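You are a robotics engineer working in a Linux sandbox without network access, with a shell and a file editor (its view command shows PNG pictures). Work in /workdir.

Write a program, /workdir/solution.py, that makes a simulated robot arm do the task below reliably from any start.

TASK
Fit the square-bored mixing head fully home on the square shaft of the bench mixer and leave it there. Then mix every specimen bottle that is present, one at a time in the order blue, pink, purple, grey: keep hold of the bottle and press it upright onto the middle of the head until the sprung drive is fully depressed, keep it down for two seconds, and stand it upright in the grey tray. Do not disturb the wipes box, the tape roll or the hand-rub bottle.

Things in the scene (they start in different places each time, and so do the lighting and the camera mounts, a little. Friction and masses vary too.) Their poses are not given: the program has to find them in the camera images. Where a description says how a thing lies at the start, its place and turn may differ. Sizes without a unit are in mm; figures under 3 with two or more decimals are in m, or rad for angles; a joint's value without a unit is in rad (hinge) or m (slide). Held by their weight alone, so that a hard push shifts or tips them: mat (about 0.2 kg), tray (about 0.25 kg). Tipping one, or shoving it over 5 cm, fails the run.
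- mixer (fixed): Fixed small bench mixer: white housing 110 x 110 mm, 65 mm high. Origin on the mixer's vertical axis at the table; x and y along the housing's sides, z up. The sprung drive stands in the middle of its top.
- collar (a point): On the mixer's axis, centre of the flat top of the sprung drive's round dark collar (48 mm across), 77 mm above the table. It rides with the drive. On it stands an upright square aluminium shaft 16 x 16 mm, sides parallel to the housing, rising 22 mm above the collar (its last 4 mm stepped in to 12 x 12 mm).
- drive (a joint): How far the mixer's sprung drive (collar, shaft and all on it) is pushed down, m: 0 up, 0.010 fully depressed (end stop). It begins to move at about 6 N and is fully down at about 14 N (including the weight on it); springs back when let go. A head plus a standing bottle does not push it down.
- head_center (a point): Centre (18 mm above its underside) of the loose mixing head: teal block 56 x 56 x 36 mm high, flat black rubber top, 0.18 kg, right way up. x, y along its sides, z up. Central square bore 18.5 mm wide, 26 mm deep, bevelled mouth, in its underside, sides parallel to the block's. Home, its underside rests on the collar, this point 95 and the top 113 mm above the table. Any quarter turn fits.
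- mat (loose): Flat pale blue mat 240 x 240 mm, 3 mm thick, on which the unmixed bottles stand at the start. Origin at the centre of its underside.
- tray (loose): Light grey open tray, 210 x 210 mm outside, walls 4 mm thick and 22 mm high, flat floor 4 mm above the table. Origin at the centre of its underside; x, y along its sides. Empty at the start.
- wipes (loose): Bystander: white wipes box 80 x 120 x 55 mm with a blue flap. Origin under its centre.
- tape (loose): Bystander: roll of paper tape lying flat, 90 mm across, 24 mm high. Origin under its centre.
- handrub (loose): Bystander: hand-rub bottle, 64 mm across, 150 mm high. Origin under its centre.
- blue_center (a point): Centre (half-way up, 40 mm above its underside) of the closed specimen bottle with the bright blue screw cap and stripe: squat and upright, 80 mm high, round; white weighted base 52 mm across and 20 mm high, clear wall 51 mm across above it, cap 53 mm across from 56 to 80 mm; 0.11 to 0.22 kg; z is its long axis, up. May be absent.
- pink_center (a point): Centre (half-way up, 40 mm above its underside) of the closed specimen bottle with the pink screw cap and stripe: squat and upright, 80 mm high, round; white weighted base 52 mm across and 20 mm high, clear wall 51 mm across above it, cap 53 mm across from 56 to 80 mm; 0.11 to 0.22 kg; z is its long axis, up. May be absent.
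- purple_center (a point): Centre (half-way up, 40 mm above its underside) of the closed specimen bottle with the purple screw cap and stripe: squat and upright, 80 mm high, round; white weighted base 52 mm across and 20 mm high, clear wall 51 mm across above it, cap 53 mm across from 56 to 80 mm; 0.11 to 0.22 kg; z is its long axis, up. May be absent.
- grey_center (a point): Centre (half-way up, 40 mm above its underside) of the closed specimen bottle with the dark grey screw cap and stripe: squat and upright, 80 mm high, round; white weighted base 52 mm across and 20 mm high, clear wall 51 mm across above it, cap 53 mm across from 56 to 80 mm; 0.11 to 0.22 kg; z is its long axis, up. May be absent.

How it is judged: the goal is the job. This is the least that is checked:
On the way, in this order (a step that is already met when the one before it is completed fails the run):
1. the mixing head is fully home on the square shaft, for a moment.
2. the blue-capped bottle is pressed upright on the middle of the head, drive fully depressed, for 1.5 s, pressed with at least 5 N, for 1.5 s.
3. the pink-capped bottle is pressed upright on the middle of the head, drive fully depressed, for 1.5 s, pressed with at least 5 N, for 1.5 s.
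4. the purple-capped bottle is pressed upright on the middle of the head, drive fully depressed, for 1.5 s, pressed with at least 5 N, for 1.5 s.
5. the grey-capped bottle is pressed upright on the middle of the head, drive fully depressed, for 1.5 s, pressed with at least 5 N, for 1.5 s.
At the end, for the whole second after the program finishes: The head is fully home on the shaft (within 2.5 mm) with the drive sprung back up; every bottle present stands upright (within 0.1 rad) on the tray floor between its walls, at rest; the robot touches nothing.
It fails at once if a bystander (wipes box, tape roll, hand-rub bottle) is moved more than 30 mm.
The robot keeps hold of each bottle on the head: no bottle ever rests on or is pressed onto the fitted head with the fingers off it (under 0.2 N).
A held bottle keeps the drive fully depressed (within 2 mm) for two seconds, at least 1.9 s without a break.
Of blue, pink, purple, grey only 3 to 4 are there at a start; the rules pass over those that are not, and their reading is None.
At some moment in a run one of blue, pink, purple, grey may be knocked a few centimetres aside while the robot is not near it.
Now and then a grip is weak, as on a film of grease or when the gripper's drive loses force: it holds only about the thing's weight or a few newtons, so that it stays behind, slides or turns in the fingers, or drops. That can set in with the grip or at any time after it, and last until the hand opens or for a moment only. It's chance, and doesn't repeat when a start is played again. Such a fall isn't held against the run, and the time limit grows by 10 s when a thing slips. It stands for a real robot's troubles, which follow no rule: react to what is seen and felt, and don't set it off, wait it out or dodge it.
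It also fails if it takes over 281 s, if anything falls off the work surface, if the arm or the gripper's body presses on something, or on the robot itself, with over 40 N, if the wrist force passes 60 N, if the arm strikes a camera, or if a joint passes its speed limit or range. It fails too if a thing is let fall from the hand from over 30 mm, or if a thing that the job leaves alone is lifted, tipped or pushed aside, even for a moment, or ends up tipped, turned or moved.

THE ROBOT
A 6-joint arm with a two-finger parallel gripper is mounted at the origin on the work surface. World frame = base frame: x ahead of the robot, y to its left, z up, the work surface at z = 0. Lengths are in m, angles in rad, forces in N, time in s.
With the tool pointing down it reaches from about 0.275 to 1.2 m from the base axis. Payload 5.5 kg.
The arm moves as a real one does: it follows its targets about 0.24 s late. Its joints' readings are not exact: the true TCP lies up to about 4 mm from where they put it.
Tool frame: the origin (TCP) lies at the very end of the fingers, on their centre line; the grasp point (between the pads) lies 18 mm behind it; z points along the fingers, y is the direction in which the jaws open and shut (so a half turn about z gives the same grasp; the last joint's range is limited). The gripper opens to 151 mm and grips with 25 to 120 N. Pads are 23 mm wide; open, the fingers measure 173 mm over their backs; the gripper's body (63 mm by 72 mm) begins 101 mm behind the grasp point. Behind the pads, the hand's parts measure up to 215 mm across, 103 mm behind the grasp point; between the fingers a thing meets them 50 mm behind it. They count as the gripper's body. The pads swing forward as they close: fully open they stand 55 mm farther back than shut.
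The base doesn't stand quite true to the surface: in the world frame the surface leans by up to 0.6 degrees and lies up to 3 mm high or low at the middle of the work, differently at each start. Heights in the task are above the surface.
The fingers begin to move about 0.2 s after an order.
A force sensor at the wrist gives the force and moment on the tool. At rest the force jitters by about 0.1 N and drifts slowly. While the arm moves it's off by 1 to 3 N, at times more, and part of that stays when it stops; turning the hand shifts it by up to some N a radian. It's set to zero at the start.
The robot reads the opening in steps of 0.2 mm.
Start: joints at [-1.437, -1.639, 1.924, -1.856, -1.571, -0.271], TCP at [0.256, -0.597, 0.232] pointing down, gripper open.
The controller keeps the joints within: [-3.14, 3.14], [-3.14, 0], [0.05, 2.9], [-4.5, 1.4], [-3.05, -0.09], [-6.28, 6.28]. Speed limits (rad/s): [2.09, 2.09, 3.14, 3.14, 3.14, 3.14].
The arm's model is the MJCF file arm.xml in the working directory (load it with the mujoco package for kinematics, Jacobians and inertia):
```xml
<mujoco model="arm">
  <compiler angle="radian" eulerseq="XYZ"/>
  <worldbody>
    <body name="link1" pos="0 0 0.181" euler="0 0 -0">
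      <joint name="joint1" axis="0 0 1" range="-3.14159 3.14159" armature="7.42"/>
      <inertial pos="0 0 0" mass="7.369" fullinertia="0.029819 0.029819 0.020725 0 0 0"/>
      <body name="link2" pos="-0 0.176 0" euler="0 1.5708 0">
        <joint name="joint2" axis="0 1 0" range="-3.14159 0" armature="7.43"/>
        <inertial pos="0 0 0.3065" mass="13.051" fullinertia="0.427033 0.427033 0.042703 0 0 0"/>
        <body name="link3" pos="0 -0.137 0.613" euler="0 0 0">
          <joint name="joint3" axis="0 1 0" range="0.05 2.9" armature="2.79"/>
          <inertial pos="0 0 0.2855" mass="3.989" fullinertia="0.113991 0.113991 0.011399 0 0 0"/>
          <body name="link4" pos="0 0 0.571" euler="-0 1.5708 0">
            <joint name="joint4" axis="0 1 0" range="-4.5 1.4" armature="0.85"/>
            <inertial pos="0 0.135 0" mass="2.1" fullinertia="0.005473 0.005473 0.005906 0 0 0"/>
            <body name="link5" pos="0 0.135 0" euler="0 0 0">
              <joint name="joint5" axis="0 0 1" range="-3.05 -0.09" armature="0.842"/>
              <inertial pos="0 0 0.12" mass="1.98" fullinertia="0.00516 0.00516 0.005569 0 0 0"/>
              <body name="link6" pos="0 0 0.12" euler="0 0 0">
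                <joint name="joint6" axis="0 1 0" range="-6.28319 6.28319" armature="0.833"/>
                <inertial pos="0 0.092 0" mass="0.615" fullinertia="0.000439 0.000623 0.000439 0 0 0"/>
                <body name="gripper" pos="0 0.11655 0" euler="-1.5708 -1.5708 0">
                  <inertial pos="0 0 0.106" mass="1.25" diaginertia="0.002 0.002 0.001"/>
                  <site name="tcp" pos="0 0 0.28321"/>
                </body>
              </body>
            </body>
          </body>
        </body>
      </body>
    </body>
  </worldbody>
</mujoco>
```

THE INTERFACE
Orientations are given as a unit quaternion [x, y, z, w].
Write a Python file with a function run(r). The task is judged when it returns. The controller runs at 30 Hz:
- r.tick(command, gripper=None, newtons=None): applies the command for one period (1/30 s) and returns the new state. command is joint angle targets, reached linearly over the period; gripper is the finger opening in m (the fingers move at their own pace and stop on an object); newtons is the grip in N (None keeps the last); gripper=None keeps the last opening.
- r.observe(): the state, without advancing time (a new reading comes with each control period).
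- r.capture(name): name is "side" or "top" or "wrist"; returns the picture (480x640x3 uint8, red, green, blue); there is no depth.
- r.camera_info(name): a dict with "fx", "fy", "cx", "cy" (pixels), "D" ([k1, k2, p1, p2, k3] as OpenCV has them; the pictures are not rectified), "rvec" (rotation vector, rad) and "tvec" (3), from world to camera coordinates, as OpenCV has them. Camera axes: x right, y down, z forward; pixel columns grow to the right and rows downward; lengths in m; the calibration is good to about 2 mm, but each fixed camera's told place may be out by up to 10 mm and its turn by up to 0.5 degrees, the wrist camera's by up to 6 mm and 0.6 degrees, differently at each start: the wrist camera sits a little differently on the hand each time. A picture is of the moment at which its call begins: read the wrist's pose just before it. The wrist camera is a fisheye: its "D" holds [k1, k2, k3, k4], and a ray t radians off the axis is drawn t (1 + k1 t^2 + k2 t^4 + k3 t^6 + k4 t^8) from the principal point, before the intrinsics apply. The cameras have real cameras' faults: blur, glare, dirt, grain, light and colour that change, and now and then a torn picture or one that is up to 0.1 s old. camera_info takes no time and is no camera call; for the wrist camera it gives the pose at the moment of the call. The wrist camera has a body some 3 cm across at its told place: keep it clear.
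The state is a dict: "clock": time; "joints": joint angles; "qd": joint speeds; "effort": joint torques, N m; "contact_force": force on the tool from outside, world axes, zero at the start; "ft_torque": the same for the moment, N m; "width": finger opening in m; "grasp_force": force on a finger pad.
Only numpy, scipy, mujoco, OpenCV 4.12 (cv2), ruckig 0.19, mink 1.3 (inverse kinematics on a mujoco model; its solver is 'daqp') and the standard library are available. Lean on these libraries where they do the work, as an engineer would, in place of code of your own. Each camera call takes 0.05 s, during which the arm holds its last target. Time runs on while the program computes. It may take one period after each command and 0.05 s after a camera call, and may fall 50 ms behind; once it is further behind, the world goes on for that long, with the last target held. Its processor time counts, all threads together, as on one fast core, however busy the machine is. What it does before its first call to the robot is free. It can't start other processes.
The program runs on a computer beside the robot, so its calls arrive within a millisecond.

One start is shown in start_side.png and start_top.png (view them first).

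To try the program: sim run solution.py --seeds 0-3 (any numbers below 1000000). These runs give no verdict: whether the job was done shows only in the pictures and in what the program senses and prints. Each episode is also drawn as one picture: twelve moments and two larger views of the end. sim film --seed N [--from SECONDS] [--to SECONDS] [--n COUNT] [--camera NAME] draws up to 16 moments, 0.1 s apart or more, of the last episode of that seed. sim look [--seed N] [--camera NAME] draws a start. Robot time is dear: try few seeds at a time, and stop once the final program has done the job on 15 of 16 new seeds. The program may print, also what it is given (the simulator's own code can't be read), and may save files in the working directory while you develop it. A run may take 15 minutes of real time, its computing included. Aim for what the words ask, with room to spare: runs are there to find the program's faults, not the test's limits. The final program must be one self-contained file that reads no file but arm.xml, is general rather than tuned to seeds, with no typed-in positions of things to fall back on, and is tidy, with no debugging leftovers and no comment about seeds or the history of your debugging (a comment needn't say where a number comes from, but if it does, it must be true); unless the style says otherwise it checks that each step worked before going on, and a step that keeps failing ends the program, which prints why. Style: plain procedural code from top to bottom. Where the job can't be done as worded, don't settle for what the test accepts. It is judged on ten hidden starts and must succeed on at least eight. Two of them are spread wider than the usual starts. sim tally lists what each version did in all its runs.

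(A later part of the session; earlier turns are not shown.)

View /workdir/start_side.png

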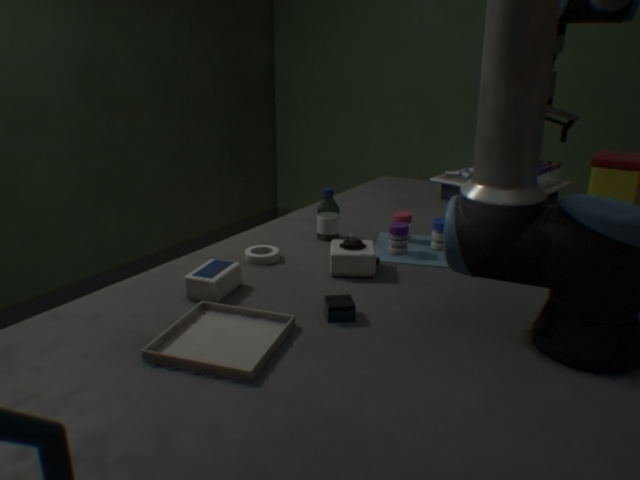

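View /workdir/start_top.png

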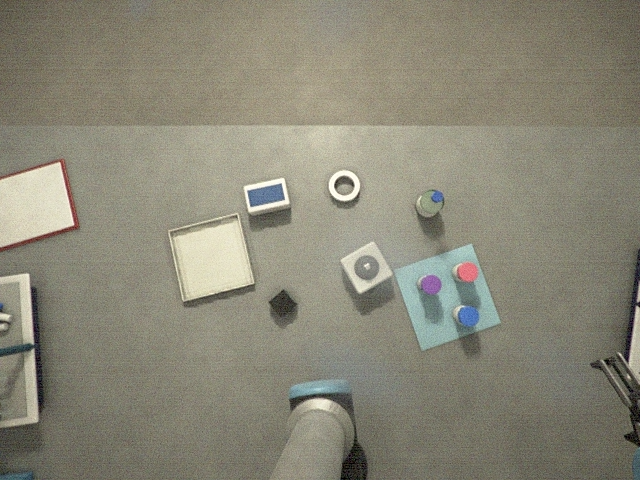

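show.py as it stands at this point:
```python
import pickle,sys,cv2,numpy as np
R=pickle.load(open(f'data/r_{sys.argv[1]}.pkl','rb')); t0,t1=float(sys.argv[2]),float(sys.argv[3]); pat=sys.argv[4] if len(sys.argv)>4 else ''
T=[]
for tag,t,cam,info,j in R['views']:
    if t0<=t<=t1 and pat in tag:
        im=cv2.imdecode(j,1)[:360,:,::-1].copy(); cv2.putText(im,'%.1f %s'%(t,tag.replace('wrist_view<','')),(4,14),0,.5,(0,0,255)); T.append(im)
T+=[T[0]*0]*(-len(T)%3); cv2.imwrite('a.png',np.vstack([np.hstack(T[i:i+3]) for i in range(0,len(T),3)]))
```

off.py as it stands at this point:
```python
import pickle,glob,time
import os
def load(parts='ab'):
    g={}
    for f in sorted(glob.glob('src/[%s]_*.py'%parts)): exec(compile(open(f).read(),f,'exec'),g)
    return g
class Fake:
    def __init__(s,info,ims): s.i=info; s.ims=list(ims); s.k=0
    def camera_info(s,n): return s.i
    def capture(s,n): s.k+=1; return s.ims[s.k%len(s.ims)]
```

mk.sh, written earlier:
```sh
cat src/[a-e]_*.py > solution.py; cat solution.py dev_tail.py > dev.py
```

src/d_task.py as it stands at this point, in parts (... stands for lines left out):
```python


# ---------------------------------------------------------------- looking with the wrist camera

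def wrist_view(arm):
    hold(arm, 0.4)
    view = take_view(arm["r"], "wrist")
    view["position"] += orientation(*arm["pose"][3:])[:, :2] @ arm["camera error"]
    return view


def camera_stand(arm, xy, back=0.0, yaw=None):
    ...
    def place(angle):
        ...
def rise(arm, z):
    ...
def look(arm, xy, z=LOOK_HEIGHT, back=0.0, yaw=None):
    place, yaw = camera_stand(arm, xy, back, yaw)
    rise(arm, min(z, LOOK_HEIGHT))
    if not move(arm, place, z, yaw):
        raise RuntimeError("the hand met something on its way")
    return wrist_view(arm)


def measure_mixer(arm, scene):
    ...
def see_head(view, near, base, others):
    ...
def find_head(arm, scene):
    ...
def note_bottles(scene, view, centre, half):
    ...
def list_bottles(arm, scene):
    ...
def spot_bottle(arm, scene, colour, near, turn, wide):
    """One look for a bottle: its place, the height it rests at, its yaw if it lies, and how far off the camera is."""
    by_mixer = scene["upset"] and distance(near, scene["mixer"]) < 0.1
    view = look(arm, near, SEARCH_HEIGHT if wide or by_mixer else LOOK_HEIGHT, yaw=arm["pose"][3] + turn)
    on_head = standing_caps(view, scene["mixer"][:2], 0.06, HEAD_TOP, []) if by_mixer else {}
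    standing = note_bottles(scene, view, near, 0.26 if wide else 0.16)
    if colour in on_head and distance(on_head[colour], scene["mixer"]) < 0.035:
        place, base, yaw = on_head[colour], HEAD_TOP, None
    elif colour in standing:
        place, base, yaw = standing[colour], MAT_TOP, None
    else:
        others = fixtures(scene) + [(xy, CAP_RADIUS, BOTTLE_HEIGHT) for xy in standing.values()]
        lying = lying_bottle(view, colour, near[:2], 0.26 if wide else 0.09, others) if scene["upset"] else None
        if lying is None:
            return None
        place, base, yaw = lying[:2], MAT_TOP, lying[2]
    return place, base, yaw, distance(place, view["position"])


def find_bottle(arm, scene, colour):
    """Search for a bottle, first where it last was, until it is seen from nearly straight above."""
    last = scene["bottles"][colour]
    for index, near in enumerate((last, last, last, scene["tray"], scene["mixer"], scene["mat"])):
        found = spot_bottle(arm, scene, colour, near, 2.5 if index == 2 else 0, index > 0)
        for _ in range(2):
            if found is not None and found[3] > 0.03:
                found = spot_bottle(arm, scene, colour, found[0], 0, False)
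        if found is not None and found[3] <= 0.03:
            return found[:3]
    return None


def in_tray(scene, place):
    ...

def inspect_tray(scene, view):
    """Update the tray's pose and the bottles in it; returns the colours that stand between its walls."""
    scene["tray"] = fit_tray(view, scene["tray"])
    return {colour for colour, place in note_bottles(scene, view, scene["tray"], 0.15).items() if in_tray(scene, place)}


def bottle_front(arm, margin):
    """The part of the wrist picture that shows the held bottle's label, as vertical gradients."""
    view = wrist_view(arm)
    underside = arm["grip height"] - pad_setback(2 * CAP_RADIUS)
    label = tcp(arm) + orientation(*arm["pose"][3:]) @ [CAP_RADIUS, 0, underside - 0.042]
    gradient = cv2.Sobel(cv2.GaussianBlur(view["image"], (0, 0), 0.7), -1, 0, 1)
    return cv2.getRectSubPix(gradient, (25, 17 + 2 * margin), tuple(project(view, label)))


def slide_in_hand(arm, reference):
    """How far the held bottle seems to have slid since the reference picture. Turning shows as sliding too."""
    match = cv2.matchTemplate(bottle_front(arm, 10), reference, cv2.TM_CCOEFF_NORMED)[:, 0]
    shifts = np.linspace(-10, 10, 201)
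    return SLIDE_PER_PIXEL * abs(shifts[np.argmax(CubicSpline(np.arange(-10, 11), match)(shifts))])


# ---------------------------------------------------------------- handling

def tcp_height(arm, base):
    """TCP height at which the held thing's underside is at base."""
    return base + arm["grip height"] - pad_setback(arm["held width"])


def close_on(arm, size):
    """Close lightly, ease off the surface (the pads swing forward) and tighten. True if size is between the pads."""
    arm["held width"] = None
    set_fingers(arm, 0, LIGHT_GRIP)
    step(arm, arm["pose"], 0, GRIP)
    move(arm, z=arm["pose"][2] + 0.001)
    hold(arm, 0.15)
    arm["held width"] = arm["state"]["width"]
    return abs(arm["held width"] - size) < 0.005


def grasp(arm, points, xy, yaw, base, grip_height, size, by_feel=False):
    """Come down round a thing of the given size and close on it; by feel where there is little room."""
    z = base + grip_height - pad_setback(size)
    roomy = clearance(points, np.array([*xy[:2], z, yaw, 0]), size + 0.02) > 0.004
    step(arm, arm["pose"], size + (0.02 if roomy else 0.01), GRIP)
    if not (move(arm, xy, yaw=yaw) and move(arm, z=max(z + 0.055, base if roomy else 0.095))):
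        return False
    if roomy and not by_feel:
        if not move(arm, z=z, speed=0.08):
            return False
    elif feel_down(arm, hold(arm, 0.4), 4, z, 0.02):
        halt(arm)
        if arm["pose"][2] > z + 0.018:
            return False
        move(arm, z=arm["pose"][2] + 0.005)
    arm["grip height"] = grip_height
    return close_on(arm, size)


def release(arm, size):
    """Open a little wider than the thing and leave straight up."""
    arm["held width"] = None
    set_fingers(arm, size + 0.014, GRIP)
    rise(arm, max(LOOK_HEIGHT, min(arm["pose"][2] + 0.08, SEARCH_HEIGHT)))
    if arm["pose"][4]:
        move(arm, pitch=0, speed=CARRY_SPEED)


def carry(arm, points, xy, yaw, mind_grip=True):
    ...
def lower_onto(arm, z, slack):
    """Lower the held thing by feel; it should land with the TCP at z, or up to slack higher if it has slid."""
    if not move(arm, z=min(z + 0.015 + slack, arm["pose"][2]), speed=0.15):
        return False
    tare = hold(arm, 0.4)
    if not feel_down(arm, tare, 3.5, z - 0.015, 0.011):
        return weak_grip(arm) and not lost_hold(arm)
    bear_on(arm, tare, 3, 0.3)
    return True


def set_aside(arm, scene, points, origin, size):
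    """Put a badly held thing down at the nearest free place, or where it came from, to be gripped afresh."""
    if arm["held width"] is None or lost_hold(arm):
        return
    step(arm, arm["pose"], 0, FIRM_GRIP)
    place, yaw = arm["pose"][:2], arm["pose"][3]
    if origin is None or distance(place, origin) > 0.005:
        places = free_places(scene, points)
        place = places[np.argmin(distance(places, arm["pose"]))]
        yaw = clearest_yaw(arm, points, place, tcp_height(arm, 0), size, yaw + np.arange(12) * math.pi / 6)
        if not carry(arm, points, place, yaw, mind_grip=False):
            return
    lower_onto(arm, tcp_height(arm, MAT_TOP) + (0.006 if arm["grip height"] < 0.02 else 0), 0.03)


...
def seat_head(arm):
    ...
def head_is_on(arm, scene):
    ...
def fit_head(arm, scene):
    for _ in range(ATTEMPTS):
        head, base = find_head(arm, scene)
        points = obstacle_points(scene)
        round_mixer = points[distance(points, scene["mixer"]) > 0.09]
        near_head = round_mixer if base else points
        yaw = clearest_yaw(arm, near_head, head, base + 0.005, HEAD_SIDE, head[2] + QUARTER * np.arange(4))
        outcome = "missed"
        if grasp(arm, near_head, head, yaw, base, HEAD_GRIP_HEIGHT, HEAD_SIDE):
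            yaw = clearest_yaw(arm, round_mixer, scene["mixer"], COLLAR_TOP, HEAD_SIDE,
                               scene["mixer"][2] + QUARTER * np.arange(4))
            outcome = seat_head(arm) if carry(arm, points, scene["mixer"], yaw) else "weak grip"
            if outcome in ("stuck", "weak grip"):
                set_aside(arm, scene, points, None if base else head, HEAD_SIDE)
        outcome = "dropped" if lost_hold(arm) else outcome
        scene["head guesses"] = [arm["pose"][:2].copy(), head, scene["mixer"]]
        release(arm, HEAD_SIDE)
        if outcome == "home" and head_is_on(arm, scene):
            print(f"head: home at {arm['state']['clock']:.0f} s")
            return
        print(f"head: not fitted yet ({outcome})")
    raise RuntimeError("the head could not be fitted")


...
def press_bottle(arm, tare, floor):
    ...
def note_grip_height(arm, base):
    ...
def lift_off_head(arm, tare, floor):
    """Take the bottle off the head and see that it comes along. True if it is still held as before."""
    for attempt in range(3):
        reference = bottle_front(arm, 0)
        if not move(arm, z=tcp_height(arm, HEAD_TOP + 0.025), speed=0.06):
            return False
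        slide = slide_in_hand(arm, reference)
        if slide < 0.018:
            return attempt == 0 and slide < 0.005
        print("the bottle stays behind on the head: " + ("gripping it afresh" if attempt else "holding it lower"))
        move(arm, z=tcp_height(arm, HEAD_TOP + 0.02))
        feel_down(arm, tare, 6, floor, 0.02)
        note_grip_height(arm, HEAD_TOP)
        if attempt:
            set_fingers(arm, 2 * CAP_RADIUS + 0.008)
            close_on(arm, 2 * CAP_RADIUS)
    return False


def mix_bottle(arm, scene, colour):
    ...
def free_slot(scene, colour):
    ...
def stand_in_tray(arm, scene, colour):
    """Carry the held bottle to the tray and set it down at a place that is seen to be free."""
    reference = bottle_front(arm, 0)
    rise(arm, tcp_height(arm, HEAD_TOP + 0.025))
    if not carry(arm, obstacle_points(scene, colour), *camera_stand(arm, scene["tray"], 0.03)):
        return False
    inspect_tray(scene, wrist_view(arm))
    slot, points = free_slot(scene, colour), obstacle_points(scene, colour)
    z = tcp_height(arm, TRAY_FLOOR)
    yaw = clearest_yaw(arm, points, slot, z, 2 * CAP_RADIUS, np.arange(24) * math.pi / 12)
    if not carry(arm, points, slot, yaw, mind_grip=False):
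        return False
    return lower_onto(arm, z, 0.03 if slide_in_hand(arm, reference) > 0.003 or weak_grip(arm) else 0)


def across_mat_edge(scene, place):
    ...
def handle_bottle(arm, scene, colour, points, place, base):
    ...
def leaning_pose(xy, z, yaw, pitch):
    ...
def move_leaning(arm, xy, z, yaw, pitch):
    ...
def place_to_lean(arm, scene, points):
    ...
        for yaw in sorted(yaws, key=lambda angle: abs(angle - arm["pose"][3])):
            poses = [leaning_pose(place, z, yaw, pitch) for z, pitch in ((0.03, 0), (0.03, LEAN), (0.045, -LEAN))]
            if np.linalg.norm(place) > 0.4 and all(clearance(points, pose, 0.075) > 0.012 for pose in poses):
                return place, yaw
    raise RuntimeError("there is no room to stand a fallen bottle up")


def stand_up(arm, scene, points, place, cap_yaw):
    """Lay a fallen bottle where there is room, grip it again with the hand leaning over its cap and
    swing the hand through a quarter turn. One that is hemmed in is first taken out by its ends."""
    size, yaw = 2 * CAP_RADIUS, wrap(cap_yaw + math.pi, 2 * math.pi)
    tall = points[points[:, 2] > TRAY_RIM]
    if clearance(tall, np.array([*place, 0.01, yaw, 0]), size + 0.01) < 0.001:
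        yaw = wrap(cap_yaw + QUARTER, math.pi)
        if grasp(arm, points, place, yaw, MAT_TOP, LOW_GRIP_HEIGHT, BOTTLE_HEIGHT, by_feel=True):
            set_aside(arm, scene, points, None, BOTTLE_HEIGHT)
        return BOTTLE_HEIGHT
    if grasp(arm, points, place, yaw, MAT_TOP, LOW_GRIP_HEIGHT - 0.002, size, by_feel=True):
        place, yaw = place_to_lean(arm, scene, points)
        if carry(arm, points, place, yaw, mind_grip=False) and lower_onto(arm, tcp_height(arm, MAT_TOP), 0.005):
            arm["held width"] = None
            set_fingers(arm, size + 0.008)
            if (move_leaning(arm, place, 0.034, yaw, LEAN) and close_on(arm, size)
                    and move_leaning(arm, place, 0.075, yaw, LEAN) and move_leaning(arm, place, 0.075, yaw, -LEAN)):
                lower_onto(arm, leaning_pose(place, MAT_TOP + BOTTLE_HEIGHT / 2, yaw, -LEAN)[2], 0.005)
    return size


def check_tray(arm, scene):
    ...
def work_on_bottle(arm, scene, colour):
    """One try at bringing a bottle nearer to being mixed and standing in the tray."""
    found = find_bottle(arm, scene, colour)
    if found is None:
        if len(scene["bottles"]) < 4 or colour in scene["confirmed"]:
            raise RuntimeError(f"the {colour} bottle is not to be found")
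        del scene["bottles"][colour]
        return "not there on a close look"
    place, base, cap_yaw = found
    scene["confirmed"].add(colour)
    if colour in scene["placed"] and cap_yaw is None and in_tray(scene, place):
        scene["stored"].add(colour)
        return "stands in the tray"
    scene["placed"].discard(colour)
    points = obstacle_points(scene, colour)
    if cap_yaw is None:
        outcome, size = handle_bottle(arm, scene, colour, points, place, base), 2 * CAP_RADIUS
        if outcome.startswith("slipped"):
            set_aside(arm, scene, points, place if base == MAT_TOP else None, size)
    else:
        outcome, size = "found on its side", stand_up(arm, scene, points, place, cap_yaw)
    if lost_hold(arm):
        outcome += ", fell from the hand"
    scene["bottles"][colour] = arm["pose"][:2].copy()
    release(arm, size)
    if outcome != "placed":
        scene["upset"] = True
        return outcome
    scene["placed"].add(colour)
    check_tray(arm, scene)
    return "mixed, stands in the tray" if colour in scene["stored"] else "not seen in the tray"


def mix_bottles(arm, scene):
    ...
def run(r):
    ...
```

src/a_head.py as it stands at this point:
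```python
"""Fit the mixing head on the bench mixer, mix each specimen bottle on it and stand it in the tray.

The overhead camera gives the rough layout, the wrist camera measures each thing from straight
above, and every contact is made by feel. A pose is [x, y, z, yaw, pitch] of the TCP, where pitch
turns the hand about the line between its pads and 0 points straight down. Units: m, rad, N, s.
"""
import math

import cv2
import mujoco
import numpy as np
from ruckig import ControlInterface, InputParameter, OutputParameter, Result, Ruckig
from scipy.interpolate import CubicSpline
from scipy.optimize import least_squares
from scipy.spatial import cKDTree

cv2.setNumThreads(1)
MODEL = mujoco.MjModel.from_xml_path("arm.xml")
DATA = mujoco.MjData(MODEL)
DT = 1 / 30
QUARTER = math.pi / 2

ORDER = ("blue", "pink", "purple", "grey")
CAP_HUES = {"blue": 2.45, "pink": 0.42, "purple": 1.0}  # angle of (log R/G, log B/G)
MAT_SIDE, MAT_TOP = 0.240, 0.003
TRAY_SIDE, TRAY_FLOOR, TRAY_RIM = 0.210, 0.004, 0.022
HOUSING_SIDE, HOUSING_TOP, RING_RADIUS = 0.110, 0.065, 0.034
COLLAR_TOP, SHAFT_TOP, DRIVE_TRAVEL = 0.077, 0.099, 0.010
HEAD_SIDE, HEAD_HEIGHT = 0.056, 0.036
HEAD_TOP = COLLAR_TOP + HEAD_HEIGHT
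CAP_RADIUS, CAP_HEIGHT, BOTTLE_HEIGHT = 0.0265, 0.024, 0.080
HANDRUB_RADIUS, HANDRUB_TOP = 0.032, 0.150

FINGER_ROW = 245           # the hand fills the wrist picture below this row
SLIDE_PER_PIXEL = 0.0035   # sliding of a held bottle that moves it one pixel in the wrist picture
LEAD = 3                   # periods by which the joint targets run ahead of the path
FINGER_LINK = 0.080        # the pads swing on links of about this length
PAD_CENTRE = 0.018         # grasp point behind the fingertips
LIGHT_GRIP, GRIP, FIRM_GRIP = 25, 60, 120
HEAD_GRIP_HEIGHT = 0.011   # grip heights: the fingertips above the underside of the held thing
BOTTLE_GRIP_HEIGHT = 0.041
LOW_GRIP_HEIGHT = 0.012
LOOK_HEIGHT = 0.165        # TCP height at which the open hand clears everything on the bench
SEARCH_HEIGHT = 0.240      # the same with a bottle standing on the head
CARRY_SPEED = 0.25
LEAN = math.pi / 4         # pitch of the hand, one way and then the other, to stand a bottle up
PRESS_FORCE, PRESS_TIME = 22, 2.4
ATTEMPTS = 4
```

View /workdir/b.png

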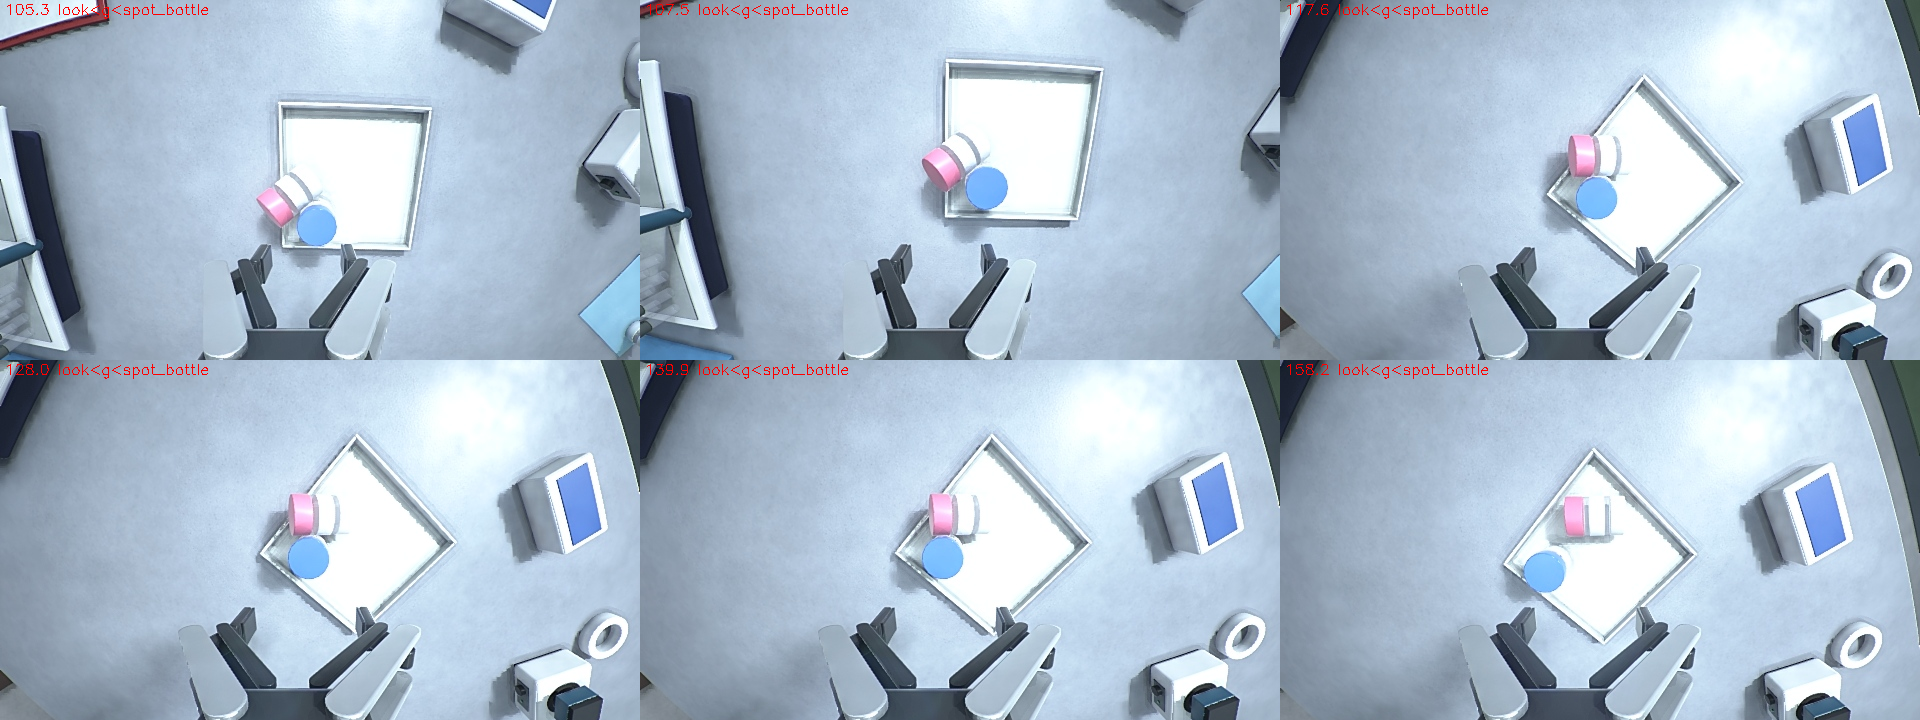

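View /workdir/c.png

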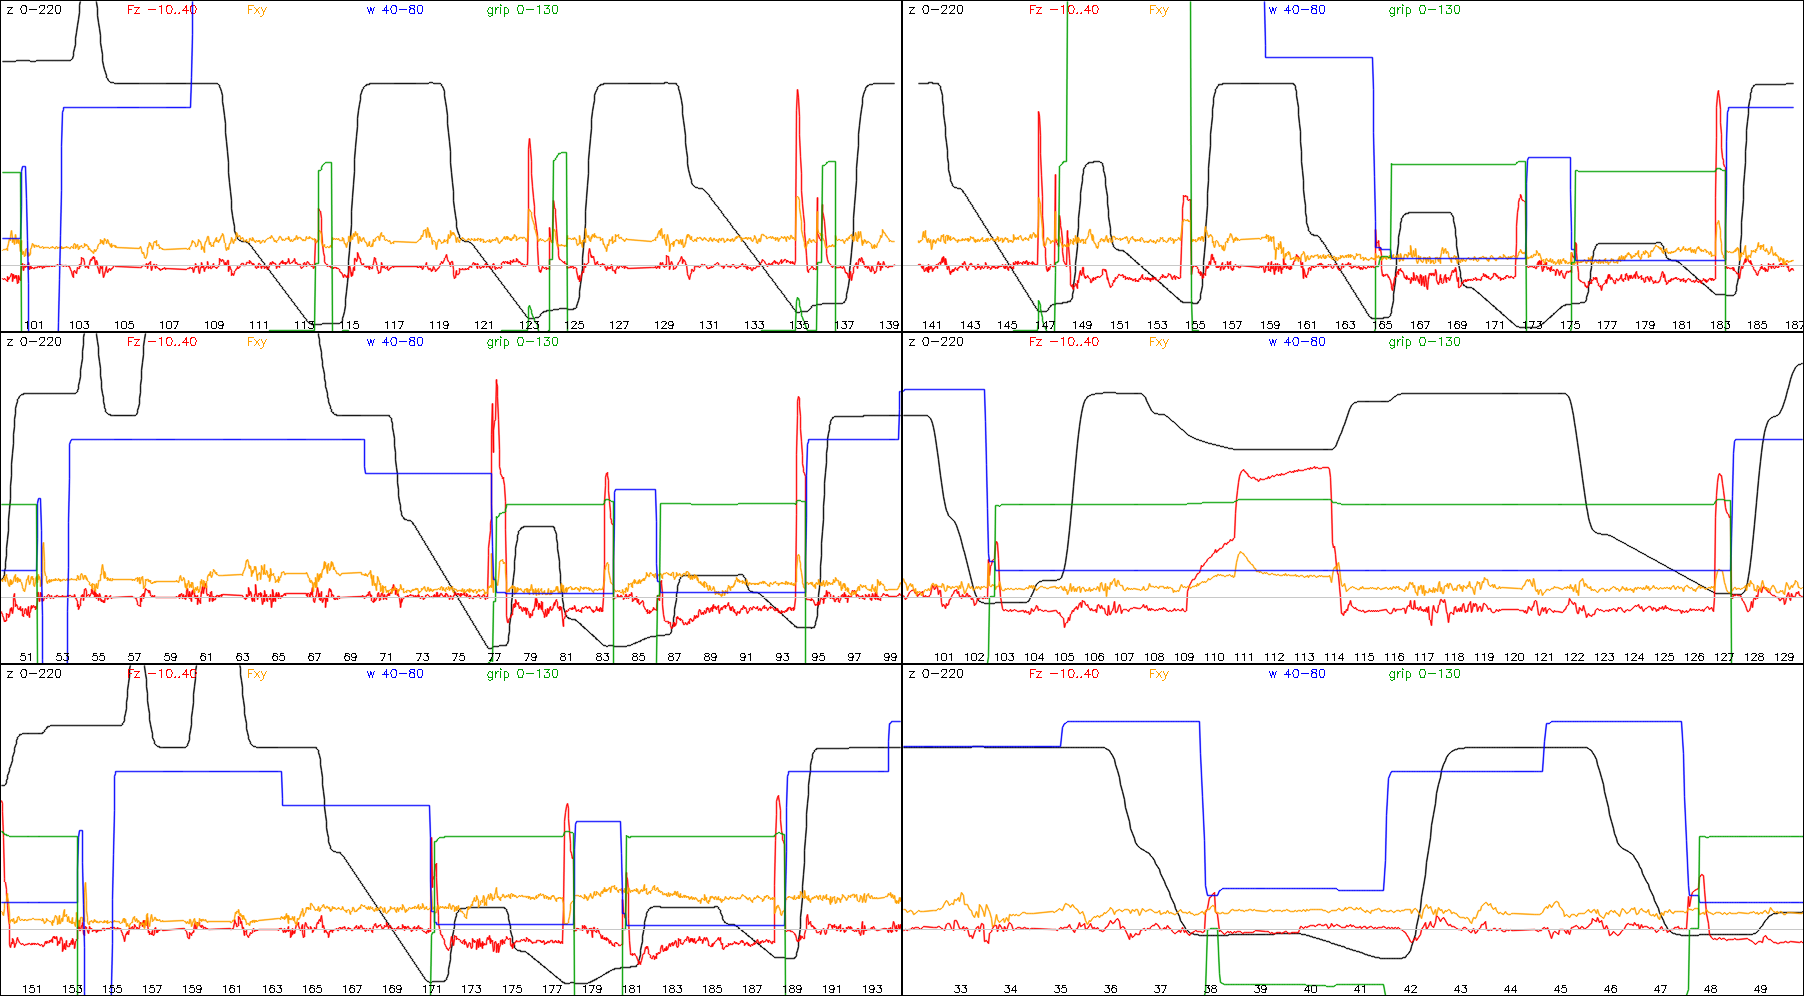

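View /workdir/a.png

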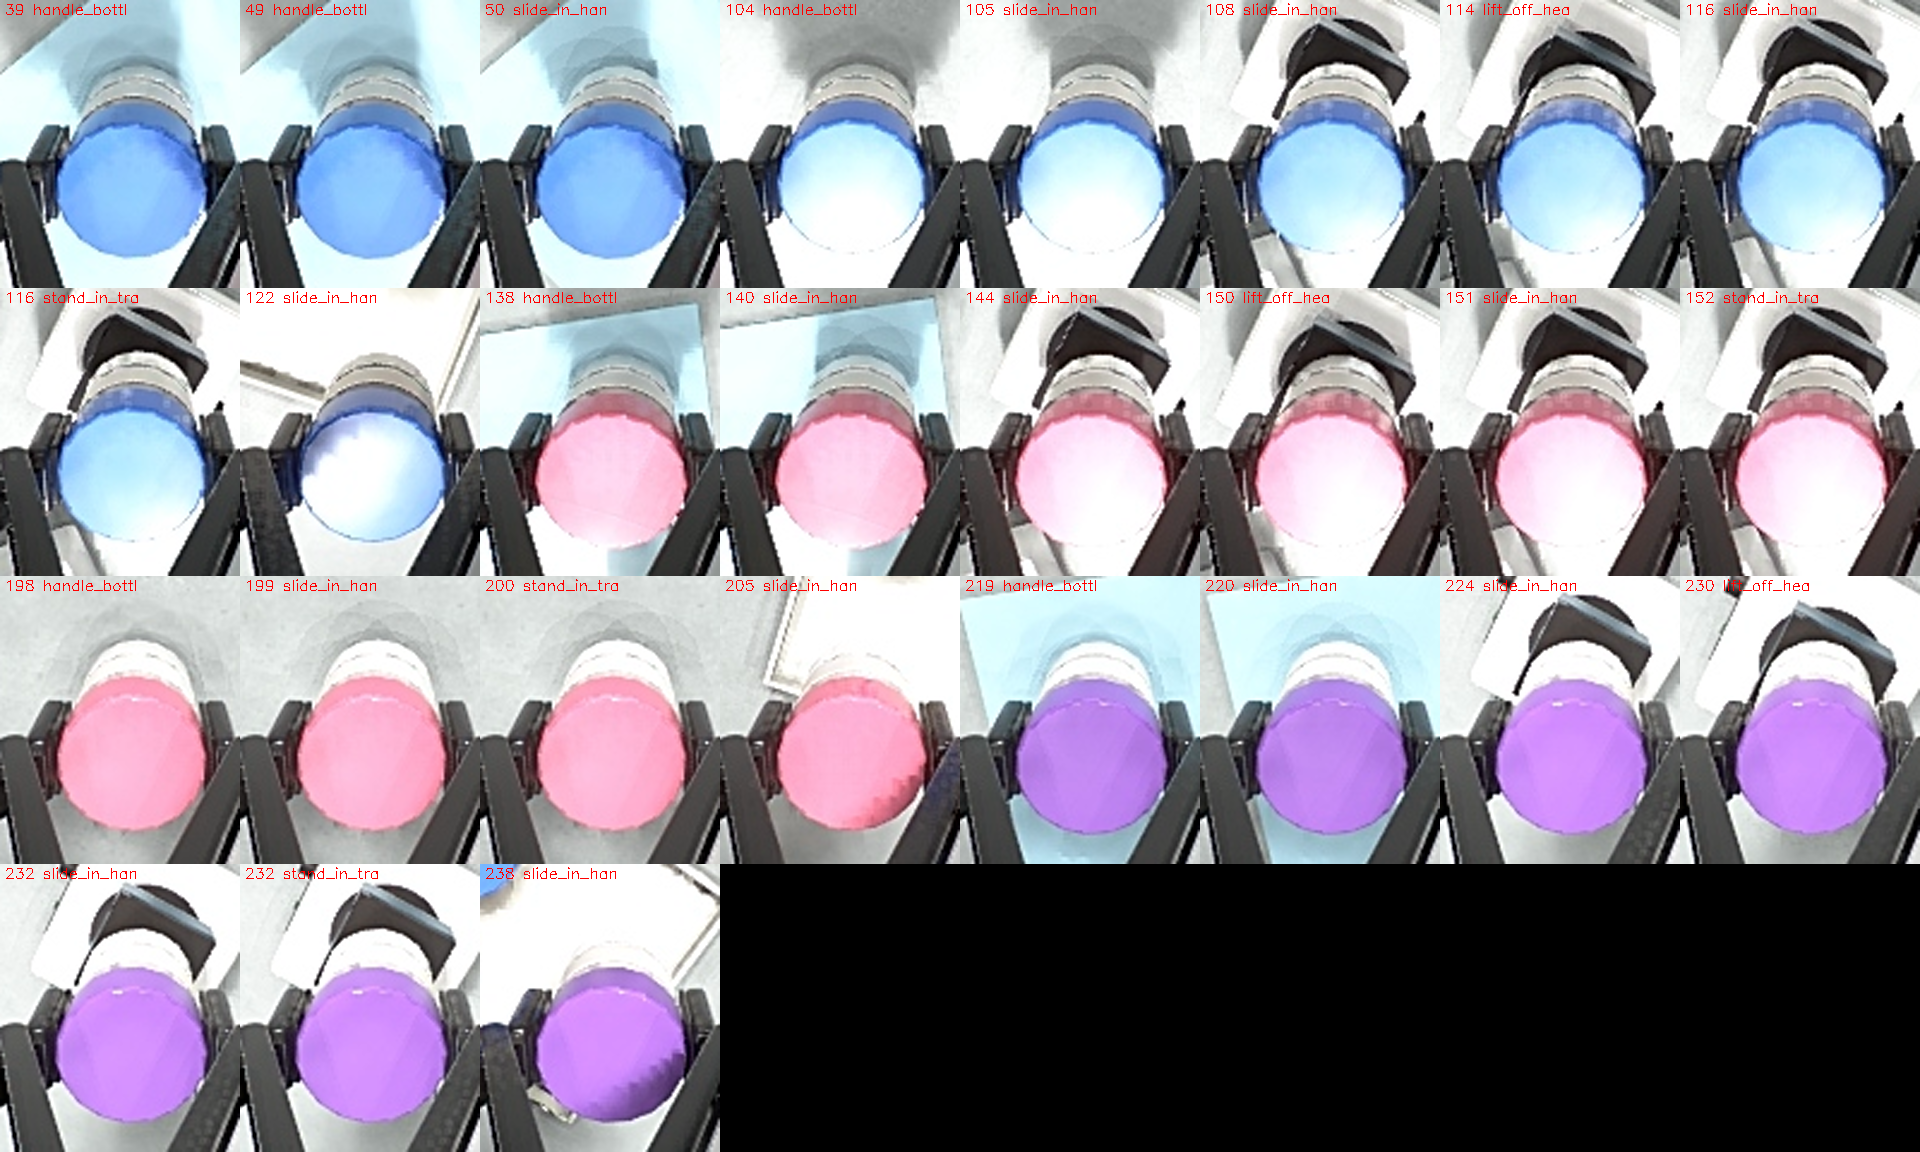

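```bash
cd /workdir; python show.py 24625763 52 70 look; cat > t8.py <<'E'
from off import *
globals().update(load('abcd'))
import sys
for f in sorted(glob.glob('data/r_*'))[-int(sys.argv[1]):]:
  R=pickle.load(open(f,'rb')); L=R['log']; out={}
  for name,(zc,w,h) in dict(old=(.042,25,17),a=(.048,13,13),b=(.052,13,13),c=(.052,17,15)).items():
    o=[]
    for tag,t,cam,info,j in R['views']:
      if 'bottle_front' not in tag: continue
      v=take_view(Fake(info,[cv2.imdecode(j,1)]),'wrist',1); l=L[L[:,0]<=t][-1]
      c=project(v,l[6:9]+orientation(l[4],0)@[CAP_RADIUS,0,.0365-zc]); g=cv2.Sobel(cv2.GaussianBlur(v["image"],(0,0),.7),-1,0,1)
      if 'in_hand' not in tag: ref=cv2.getRectSubPix(g,(w,h),tuple(c)); continue
      m=cv2.matchTemplate(cv2.getRectSubPix(g,(w,h+20),tuple(c)),ref,cv2.TM_CCOEFF_NORMED)[:,0]; s=np.linspace(-10,10,201)
      o.append('%.1f(%d)'%(s[np.argmax(CubicSpline(np.arange(-10,11),m)(s))],m.max()*10))
    print(f[-12:-4],name,' '.join(o))
E
python t8.py 5
```

View /workdir/a.png

```text
22932597 old 0.0(9) -7.8(3) 0.1(9) 0.0(2) 0.0(8) -7.1(4) 0.1(9) 7.2(3) -0.1(8) 5.1(3) 0.1(9) -4.4(3) -0.1(8) -6.5(3) 0.1(9) -4.5(3)
22932597 a 0.0(9) -7.9(5) 0.0(9) 0.8(5) 0.0(9) -7.1(5) 0.1(9) 0.2(3) 0.0(9) 5.0(5) 0.1(9) 5.3(5) 0.0(9) -6.5(5) 0.1(9) 5.2(5)
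22932597 b 0.0(9) -0.7(5) 0.0(9) 0.4(5) 0.0(9) -7.0(5) 0.1(9) 0.1(4) 0.0(9) 0.0(6) 0.1(9) 0.1(6) 0.0(9) 5.0(5) 0.0(9) 0.0(6)
22932597 c 0.0(9) -7.9(5) 0.1(9) 0.2(5) 0.0(9) -7.1(5) 0.1(9) 0.1(4) 0.0(9) 0.0(5) 0.1(9) 0.1(5) 0.0(9) 5.0(5) 0.1(9) 0.0(5)
23008879 old -0.1(9) -0.2(7) -0.2(9) 7.2(4) -0.1(9) -0.2(7) -0.2(9) 7.4(4) -0.1(9) -0.2(7) -0.2(9) 7.3(4) -4.3(8) -0.1(9) -0.1(6) -0.3(9) 0.0(5)
23008879 a 0.0(9) -0.1(9) -0.1(9) 0.0(9) 0.0(9) 0.0(9) 0.0(9) 0.0(9) 0.0(9) 0.0(8) -0.1(9) 0.1(9) -4.3(8) -0.1(9) -0.1(9) -0.2(9) 0.0(9)
23008879 b 0.0(9) -0.1(9) -0.1(9) 0.0(9) 0.0(9) 0.0(9) 0.0(9) 0.0(9) 0.0(9) 0.0(8) -0.1(9) 0.1(9) -4.3(8) 0.0(9) -0.1(9) -0.1(9) 0.0(9)
23008879 c 0.0(9) -0.1(9) -0.1(9) 0.0(9) 0.0(9) 0.0(9) 0.0(9) 0.0(9) 0.0(9) 0.0(8) -0.1(9) 0.1(9) -4.3(8) 0.0(9) -0.1(9) -0.1(9) 0.0(9)
23336064 old 
23336064 a 
23336064 b 
23336064 c 
24499059 old 0.0(9) -0.4(6) -0.1(3) 0.1(9) 0.0(2) -0.1(9) -0.3(7) -0.4(9)
24499059 a 0.0(9) -0.4(7) -0.2(4) 0.0(9) 0.0(9) 0.0(9) 0.2(8) -0.1(9)
24499059 b 0.0(9) -0.3(7) -0.2(5) 0.0(9) -0.1(9) 0.0(9) 0.2(8) -0.1(9)
24499059 c 0.0(9) -0.4(7) -0.2(5) 0.0(9) -0.1(9) 0.1(9) 0.2(8) -0.1(9)
24625763 old -0.1(9) -0.1(9) -0.4(6) -0.6(8) 0.0(2) -0.1(8) -0.6(5) -0.5(9) -0.1(9) 0.1(7) 0.0(9) -0.3(6) 0.1(9) 0.1(4)
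24625763 a 0.0(9) 0.0(9) 0.0(8) -0.1(9) 0.1(8) 0.0(9) 0.0(8) -0.2(8) 0.1(9) 0.2(9) 0.0(9) 0.2(8) 0.1(9) 0.1(9)
24625763 b 0.0(9) 0.0(9) 0.0(8) -0.1(9) 0.1(7) 0.0(9) -0.1(8) -0.1(8) 0.1(9) 0.2(9) 0.0(9) 0.1(8) 0.1(9) 0.1(9)
24625763 c 0.0(9) 0.0(9) 0.0(8) -0.2(8) 0.1(7) 0.0(9) 0.0(6) -0.3(8) 0.0(9) 0.2(9) 0.0(9) 0.2(8) 0.1(9) 0.1(9)
```

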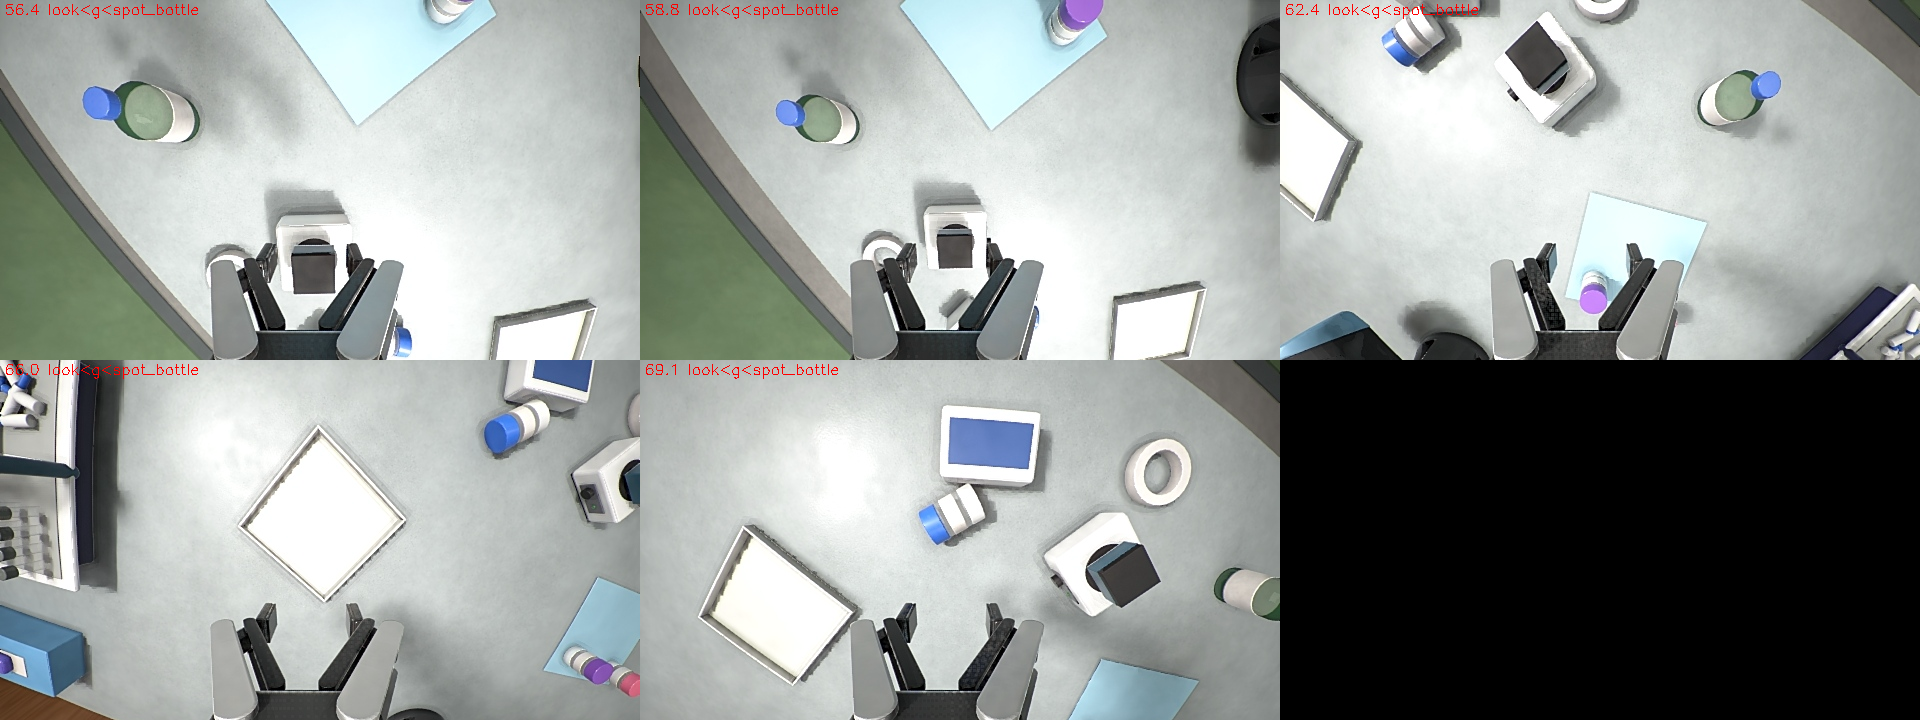

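```bash
cd /workdir; python - <<'E'
s=open('src/d_task.py').read()
a=s.index('def bottle_front('); b=s.index('# ---------------------------------------------------------------- handling')
s=s[:a]+'''def slope_patch(view, pixel, rows):
    slope = cv2.Sobel(cv2.GaussianBlur(view["image"], (0, 0), 0.7), -1, 0, 1)
    return cv2.getRectSubPix(slope, (13, rows), tuple(pixel))


def remember_hold(arm):
    """Where the held bottle's cap meets its label in the wrist picture, and how that looks."""
    view = wrist_view(arm)
    underside = arm["grip height"] - pad_setback(2 * CAP_RADIUS)
    edge = [CAP_RADIUS, 0, underside - BOTTLE_HEIGHT + CAP_HEIGHT]
    pixel = project(view, tcp(arm) + orientation(*arm["pose"][3:]) @ edge)
    profile = cv2.getRectSubPix(view["image"], (9, 20), tuple(pixel)).mean(1).min(-1)
    pixel[1] += np.argmax(np.correlate(profile, [1] * 4 + [-1] * 4)) - 7
    return pixel, slope_patch(view, pixel, 13)


def slide_in_hand(arm, remembered):
    """How far the held bottle seems to have slid since remember_hold. Turning shows as sliding too."""
    pixel, patch = remembered
    match = cv2.matchTemplate(slope_patch(wrist_view(arm), pixel, 33), patch, cv2.TM_CCOEFF_NORMED)[:, 0]
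    shifts = np.linspace(-10, 10, 201)
    return SLIDE_PER_PIXEL * abs(shifts[np.argmax(CubicSpline(np.arange(-10, 11), match)(shifts))])


'''+s[b:]
s=s.replace("reference = bottle_front(arm, 0)","remembered = remember_hold(arm)").replace("slide_in_hand(arm, reference)","slide_in_hand(arm, remembered)")
s=s.replace('''    step(arm, arm["pose"], 0, FIRM_GRIP)\n''','')
s=s.replace('''    return abs(arm["held width"] - size) < 0.005''','''    return size - 0.006 < arm["held width"] < 1.2 * size''')
a=s.index('    if roomy and not by_feel:'); b=s.index('    arm["grip height"] = grip_height')
s=s[:a]+'''    if roomy and not by_feel:
        if not move(arm, z=z, speed=0.08):
            return False
    else:
        feel_down(arm, hold(arm, 0.4), 4, z - 0.006, 0.02)
        halt(arm)
        if arm["pose"][2] > z + 0.018:
            return False
        move(arm, z=arm["pose"][2] + 0.006)
'''+s[b:]
s=s.replace('''    if not feel_down(arm, tare, 3.5, z - 0.015, 0.011):
        return weak_grip(arm) and not lost_hold(arm)
    bear_on(arm, tare, 3, 0.3)
    return True
''','''    landed = feel_down(arm, tare, 3.5, z - 0.015, 0.011)
    halt(arm)
    return (landed or weak_grip(arm)) and not lost_hold(arm)
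''')
s=s.replace('''        if grasp(arm, points, place, yaw, MAT_TOP, LOW_GRIP_HEIGHT, BOTTLE_HEIGHT, by_feel=True):
            set_aside(arm, scene, points, None, BOTTLE_HEIGHT)
        return BOTTLE_HEIGHT
''','''        if grasp(arm, points, place, yaw, MAT_TOP, LOW_GRIP_HEIGHT, BOTTLE_HEIGHT + 0.004, by_feel=True):
            set_aside(arm, scene, points, None, BOTTLE_HEIGHT)
        return
''')
s=s.replace('''-LEAN)[2], 0.005)
    return size
''','''-LEAN)[2], 0.005)
''')
s=s.replace('''def release(arm, size):
    """Open a little wider than the thing and leave straight up."""
    arm["held width"] = None
    set_fingers(arm, size + 0.014, GRIP)
''','''def release(arm):
    """Open the fingers a little and leave straight up."""
    width = arm["state"]["width"] + (0 if arm["held width"] is None else 0.016)
    arm["held width"] = None
    set_fingers(arm, max(width, 2 * CAP_RADIUS + 0.01), GRIP)
''')
s=s.replace("release(arm, HEAD_SIDE)","release(arm)").replace("release(arm, size)","release(arm)")
s=s.replace('''        outcome, size = handle_bottle(arm, scene, colour, points, place, base), 2 * CAP_RADIUS
''','''        outcome = handle_bottle(arm, scene, colour, points, place, base)
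''').replace("place if base == MAT_TOP else None, size)","place if base == MAT_TOP else None, 2 * CAP_RADIUS)")
s=s.replace('''        outcome, size = "found on its side", stand_up(arm, scene, points, place, cap_yaw)
''','''        stand_up(arm, scene, points, place, cap_yaw)
        outcome = "found on its side"
''')
s=s.replace("for index, near in enumerate((last, last, last, scene[\"tray\"], scene[\"mixer\"], scene[\"mat\"])):\n        found = spot_bottle(arm, scene, colour, near, 2.5 if index == 2 else 0, index > 0)",
"stations = [(last, 0), (last, 2.5)] + [(scene[name], 0) for name in (\"mixer\", \"tray\", \"mat\", \"wipes\", \"handrub\")]\n    for index, (near, turn) in enumerate(stations):\n        found = spot_bottle(arm, scene, colour, near, turn, index > 0)")
s=s.replace("0.26 if wide else 0.09, others)","0.26 if wide else 0.1, others)")
open('src/d_task.py','w').write(s)
s=open('src/a_head.py').read()
s=s.replace("LIGHT_GRIP, GRIP, FIRM_GRIP = 25, 60, 120","LIGHT_GRIP, GRIP = 25, 60")
open('src/a_head.py','w').write(s)
E
cat > t8.py <<'E'
from off import *
G=load('abcd'); globals().update(G)
import sys
for f in sorted(glob.glob('data/r_*'))[-int(sys.argv[1]):]:
    R=pickle.load(open(f,'rb')); L=R['log']; o=[]
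    for tag,t,cam,info,j in R['views']:
      if 'bottle_front' not in tag and 'in_hand' not in tag and 'remember' not in tag: continue
      v=take_view(Fake(info,[cv2.imdecode(j,1)]),'wrist',1); l=L[L[:,0]<=t][-1]
      G['wrist_view']=lambda a:v; G['tcp']=lambda a:l[6:9]; arm={'grip height':.041,'pose':l[1:6]}
      if 'in_hand' not in tag: ref=remember_hold(arm)
      else: o.append('%.1f'%(slide_in_hand(arm,ref)*1e3))
    print(f[-12:-4],' '.join(o))
E
python t8.py 5; sh mk.sh; sim run dev.py --seeds 100-103
```

```text
22932597 0.4 2.4 0.0 1.8 0.4 24.5 0.4 0.0 0.0 0.0 0.4 0.0 0.0 17.5 0.0 0.0
23008879 0.0 0.0 0.3 0.0 0.0 0.0 0.0 0.0 0.0 0.0 0.3 0.4 15.0 0.0 0.3 0.3 0.0
23336064 
24499059 0.0 1.0 0.7 0.0 0.3 0.0 1.1 0.0
24625763 0.0 0.0 0.0 0.3 2.8 0.0 0.3 0.3 0.0 0.7 0.0 0.4 0.4 0.4
seed 100: ran (189.1 s, 6.87 s of it while the program computed)
  peaks (forces smoothed over 0.04 s; joint_speed as a share of its limit): {'wrist_N': 21.55, 'joint_speed': 0.66}
  printed:
    head: not fitted yet (weak grip)
    head: home at 45 s
    blue: slipped on lifting at 56 s
    blue: mixed, stands in the tray at 87 s
    pink: mixed, stands in the tray at 121 s
    purple: mixed, stands in the tray at 153 s
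    grey: mixed, stands in the tray at 186 s
    done: blue, pink, purple, grey
    data/r_25103568.pkl
    L L L L L L H0.3 L L L s0.0 s0.3 P10.8 s0.0 s0.0 L L s0.0 s1.4 P11.0 s0.4 s1.4 L L s0.0 s0.0 P10.5 s0.0 s0.7 L L s0.0 s0.0 P10.6 s0.0 s0.4 L
    weak 19.2-26.6 force 18.9
    weak 33.0-33.6 force 13.7
    weak 51.1-54.8 force 5.5
seed 101: ran (135.47 s, 5.92 s of it while the program computed)
  peaks (forces smoothed over 0.04 s; joint_speed as a share of its limit): {'wrist_N': 26.01, 'joint_speed': 0.64}
  printed:
    head: home at 32 s
    pink: mixed, stands in the tray at 66 s
    purple: mixed, stands in the tray at 99 s
    grey: mixed, stands in the tray at 133 s
    done: pink, purple, grey
    data/r_24960866.pkl
    L L L L L L H0.4 L L L s0.0 s0.3 P9.3 s0.0 s0.0 L L s0.0 s0.4 P9.9 s0.0 s0.0 L L s0.0 s1.4 P8.5 s0.0 s0.3 L
seed 102: ran (132.67 s, 5.41 s of it while the program computed)
  peaks (forces smoothed over 0.04 s; joint_speed as a share of its limit): {'wrist_N': 21.12, 'joint_speed': 0.6}
  printed:
    head: home at 34 s
    blue: mixed, stands in the tray at 65 s
    purple: mixed, stands in the tray at 98 s
    grey: mixed, stands in the tray at 130 s
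    done: blue, purple, grey
    data/r_24968578.pkl
    L L L L L L H2.7 L L s0.0 s0.4 P11.2 s0.0 s0.3 L L s0.0 s0.4 P11.6 s0.3 s0.4 L L s0.0 s1.1 P12.0 s0.7 s0.0 L
seed 103: ran (143.98 s, 7.73 s of it while the program computed)
  peaks (forces smoothed over 0.04 s; joint_speed as a share of its limit): {'wrist_N': 21.02, 'joint_speed': 0.66}
  printed:
    head: home at 33 s
    pink: mixed, stands in the tray at 64 s
    purple: mixed, stands in the tray at 97 s
    grey: mixed, stands in the tray at 141 s
    done: pink, purple, grey
    data/r_24992843.pkl
    L L L L L L H-2.8 L L s0.0 s0.4 P8.4 s0.3 s0.0 L L s0.0 s0.0 P8.8 s0.3 s0.0 L L L L L L L s0.0 s0.7 P9.2 s0.4 s2.8 L
    weak 21.4-21.5 force 16.9
seed 100 drawn, picture: /workdir/pics/film_17_100.png
seed 101 drawn, picture: /workdir/pics/film_17_101.png
seed 102 drawn, picture: /workdir/pics/film_17_102.png
seed 103 drawn, picture: /workdir/pics/film_17_103.png
4 run
```

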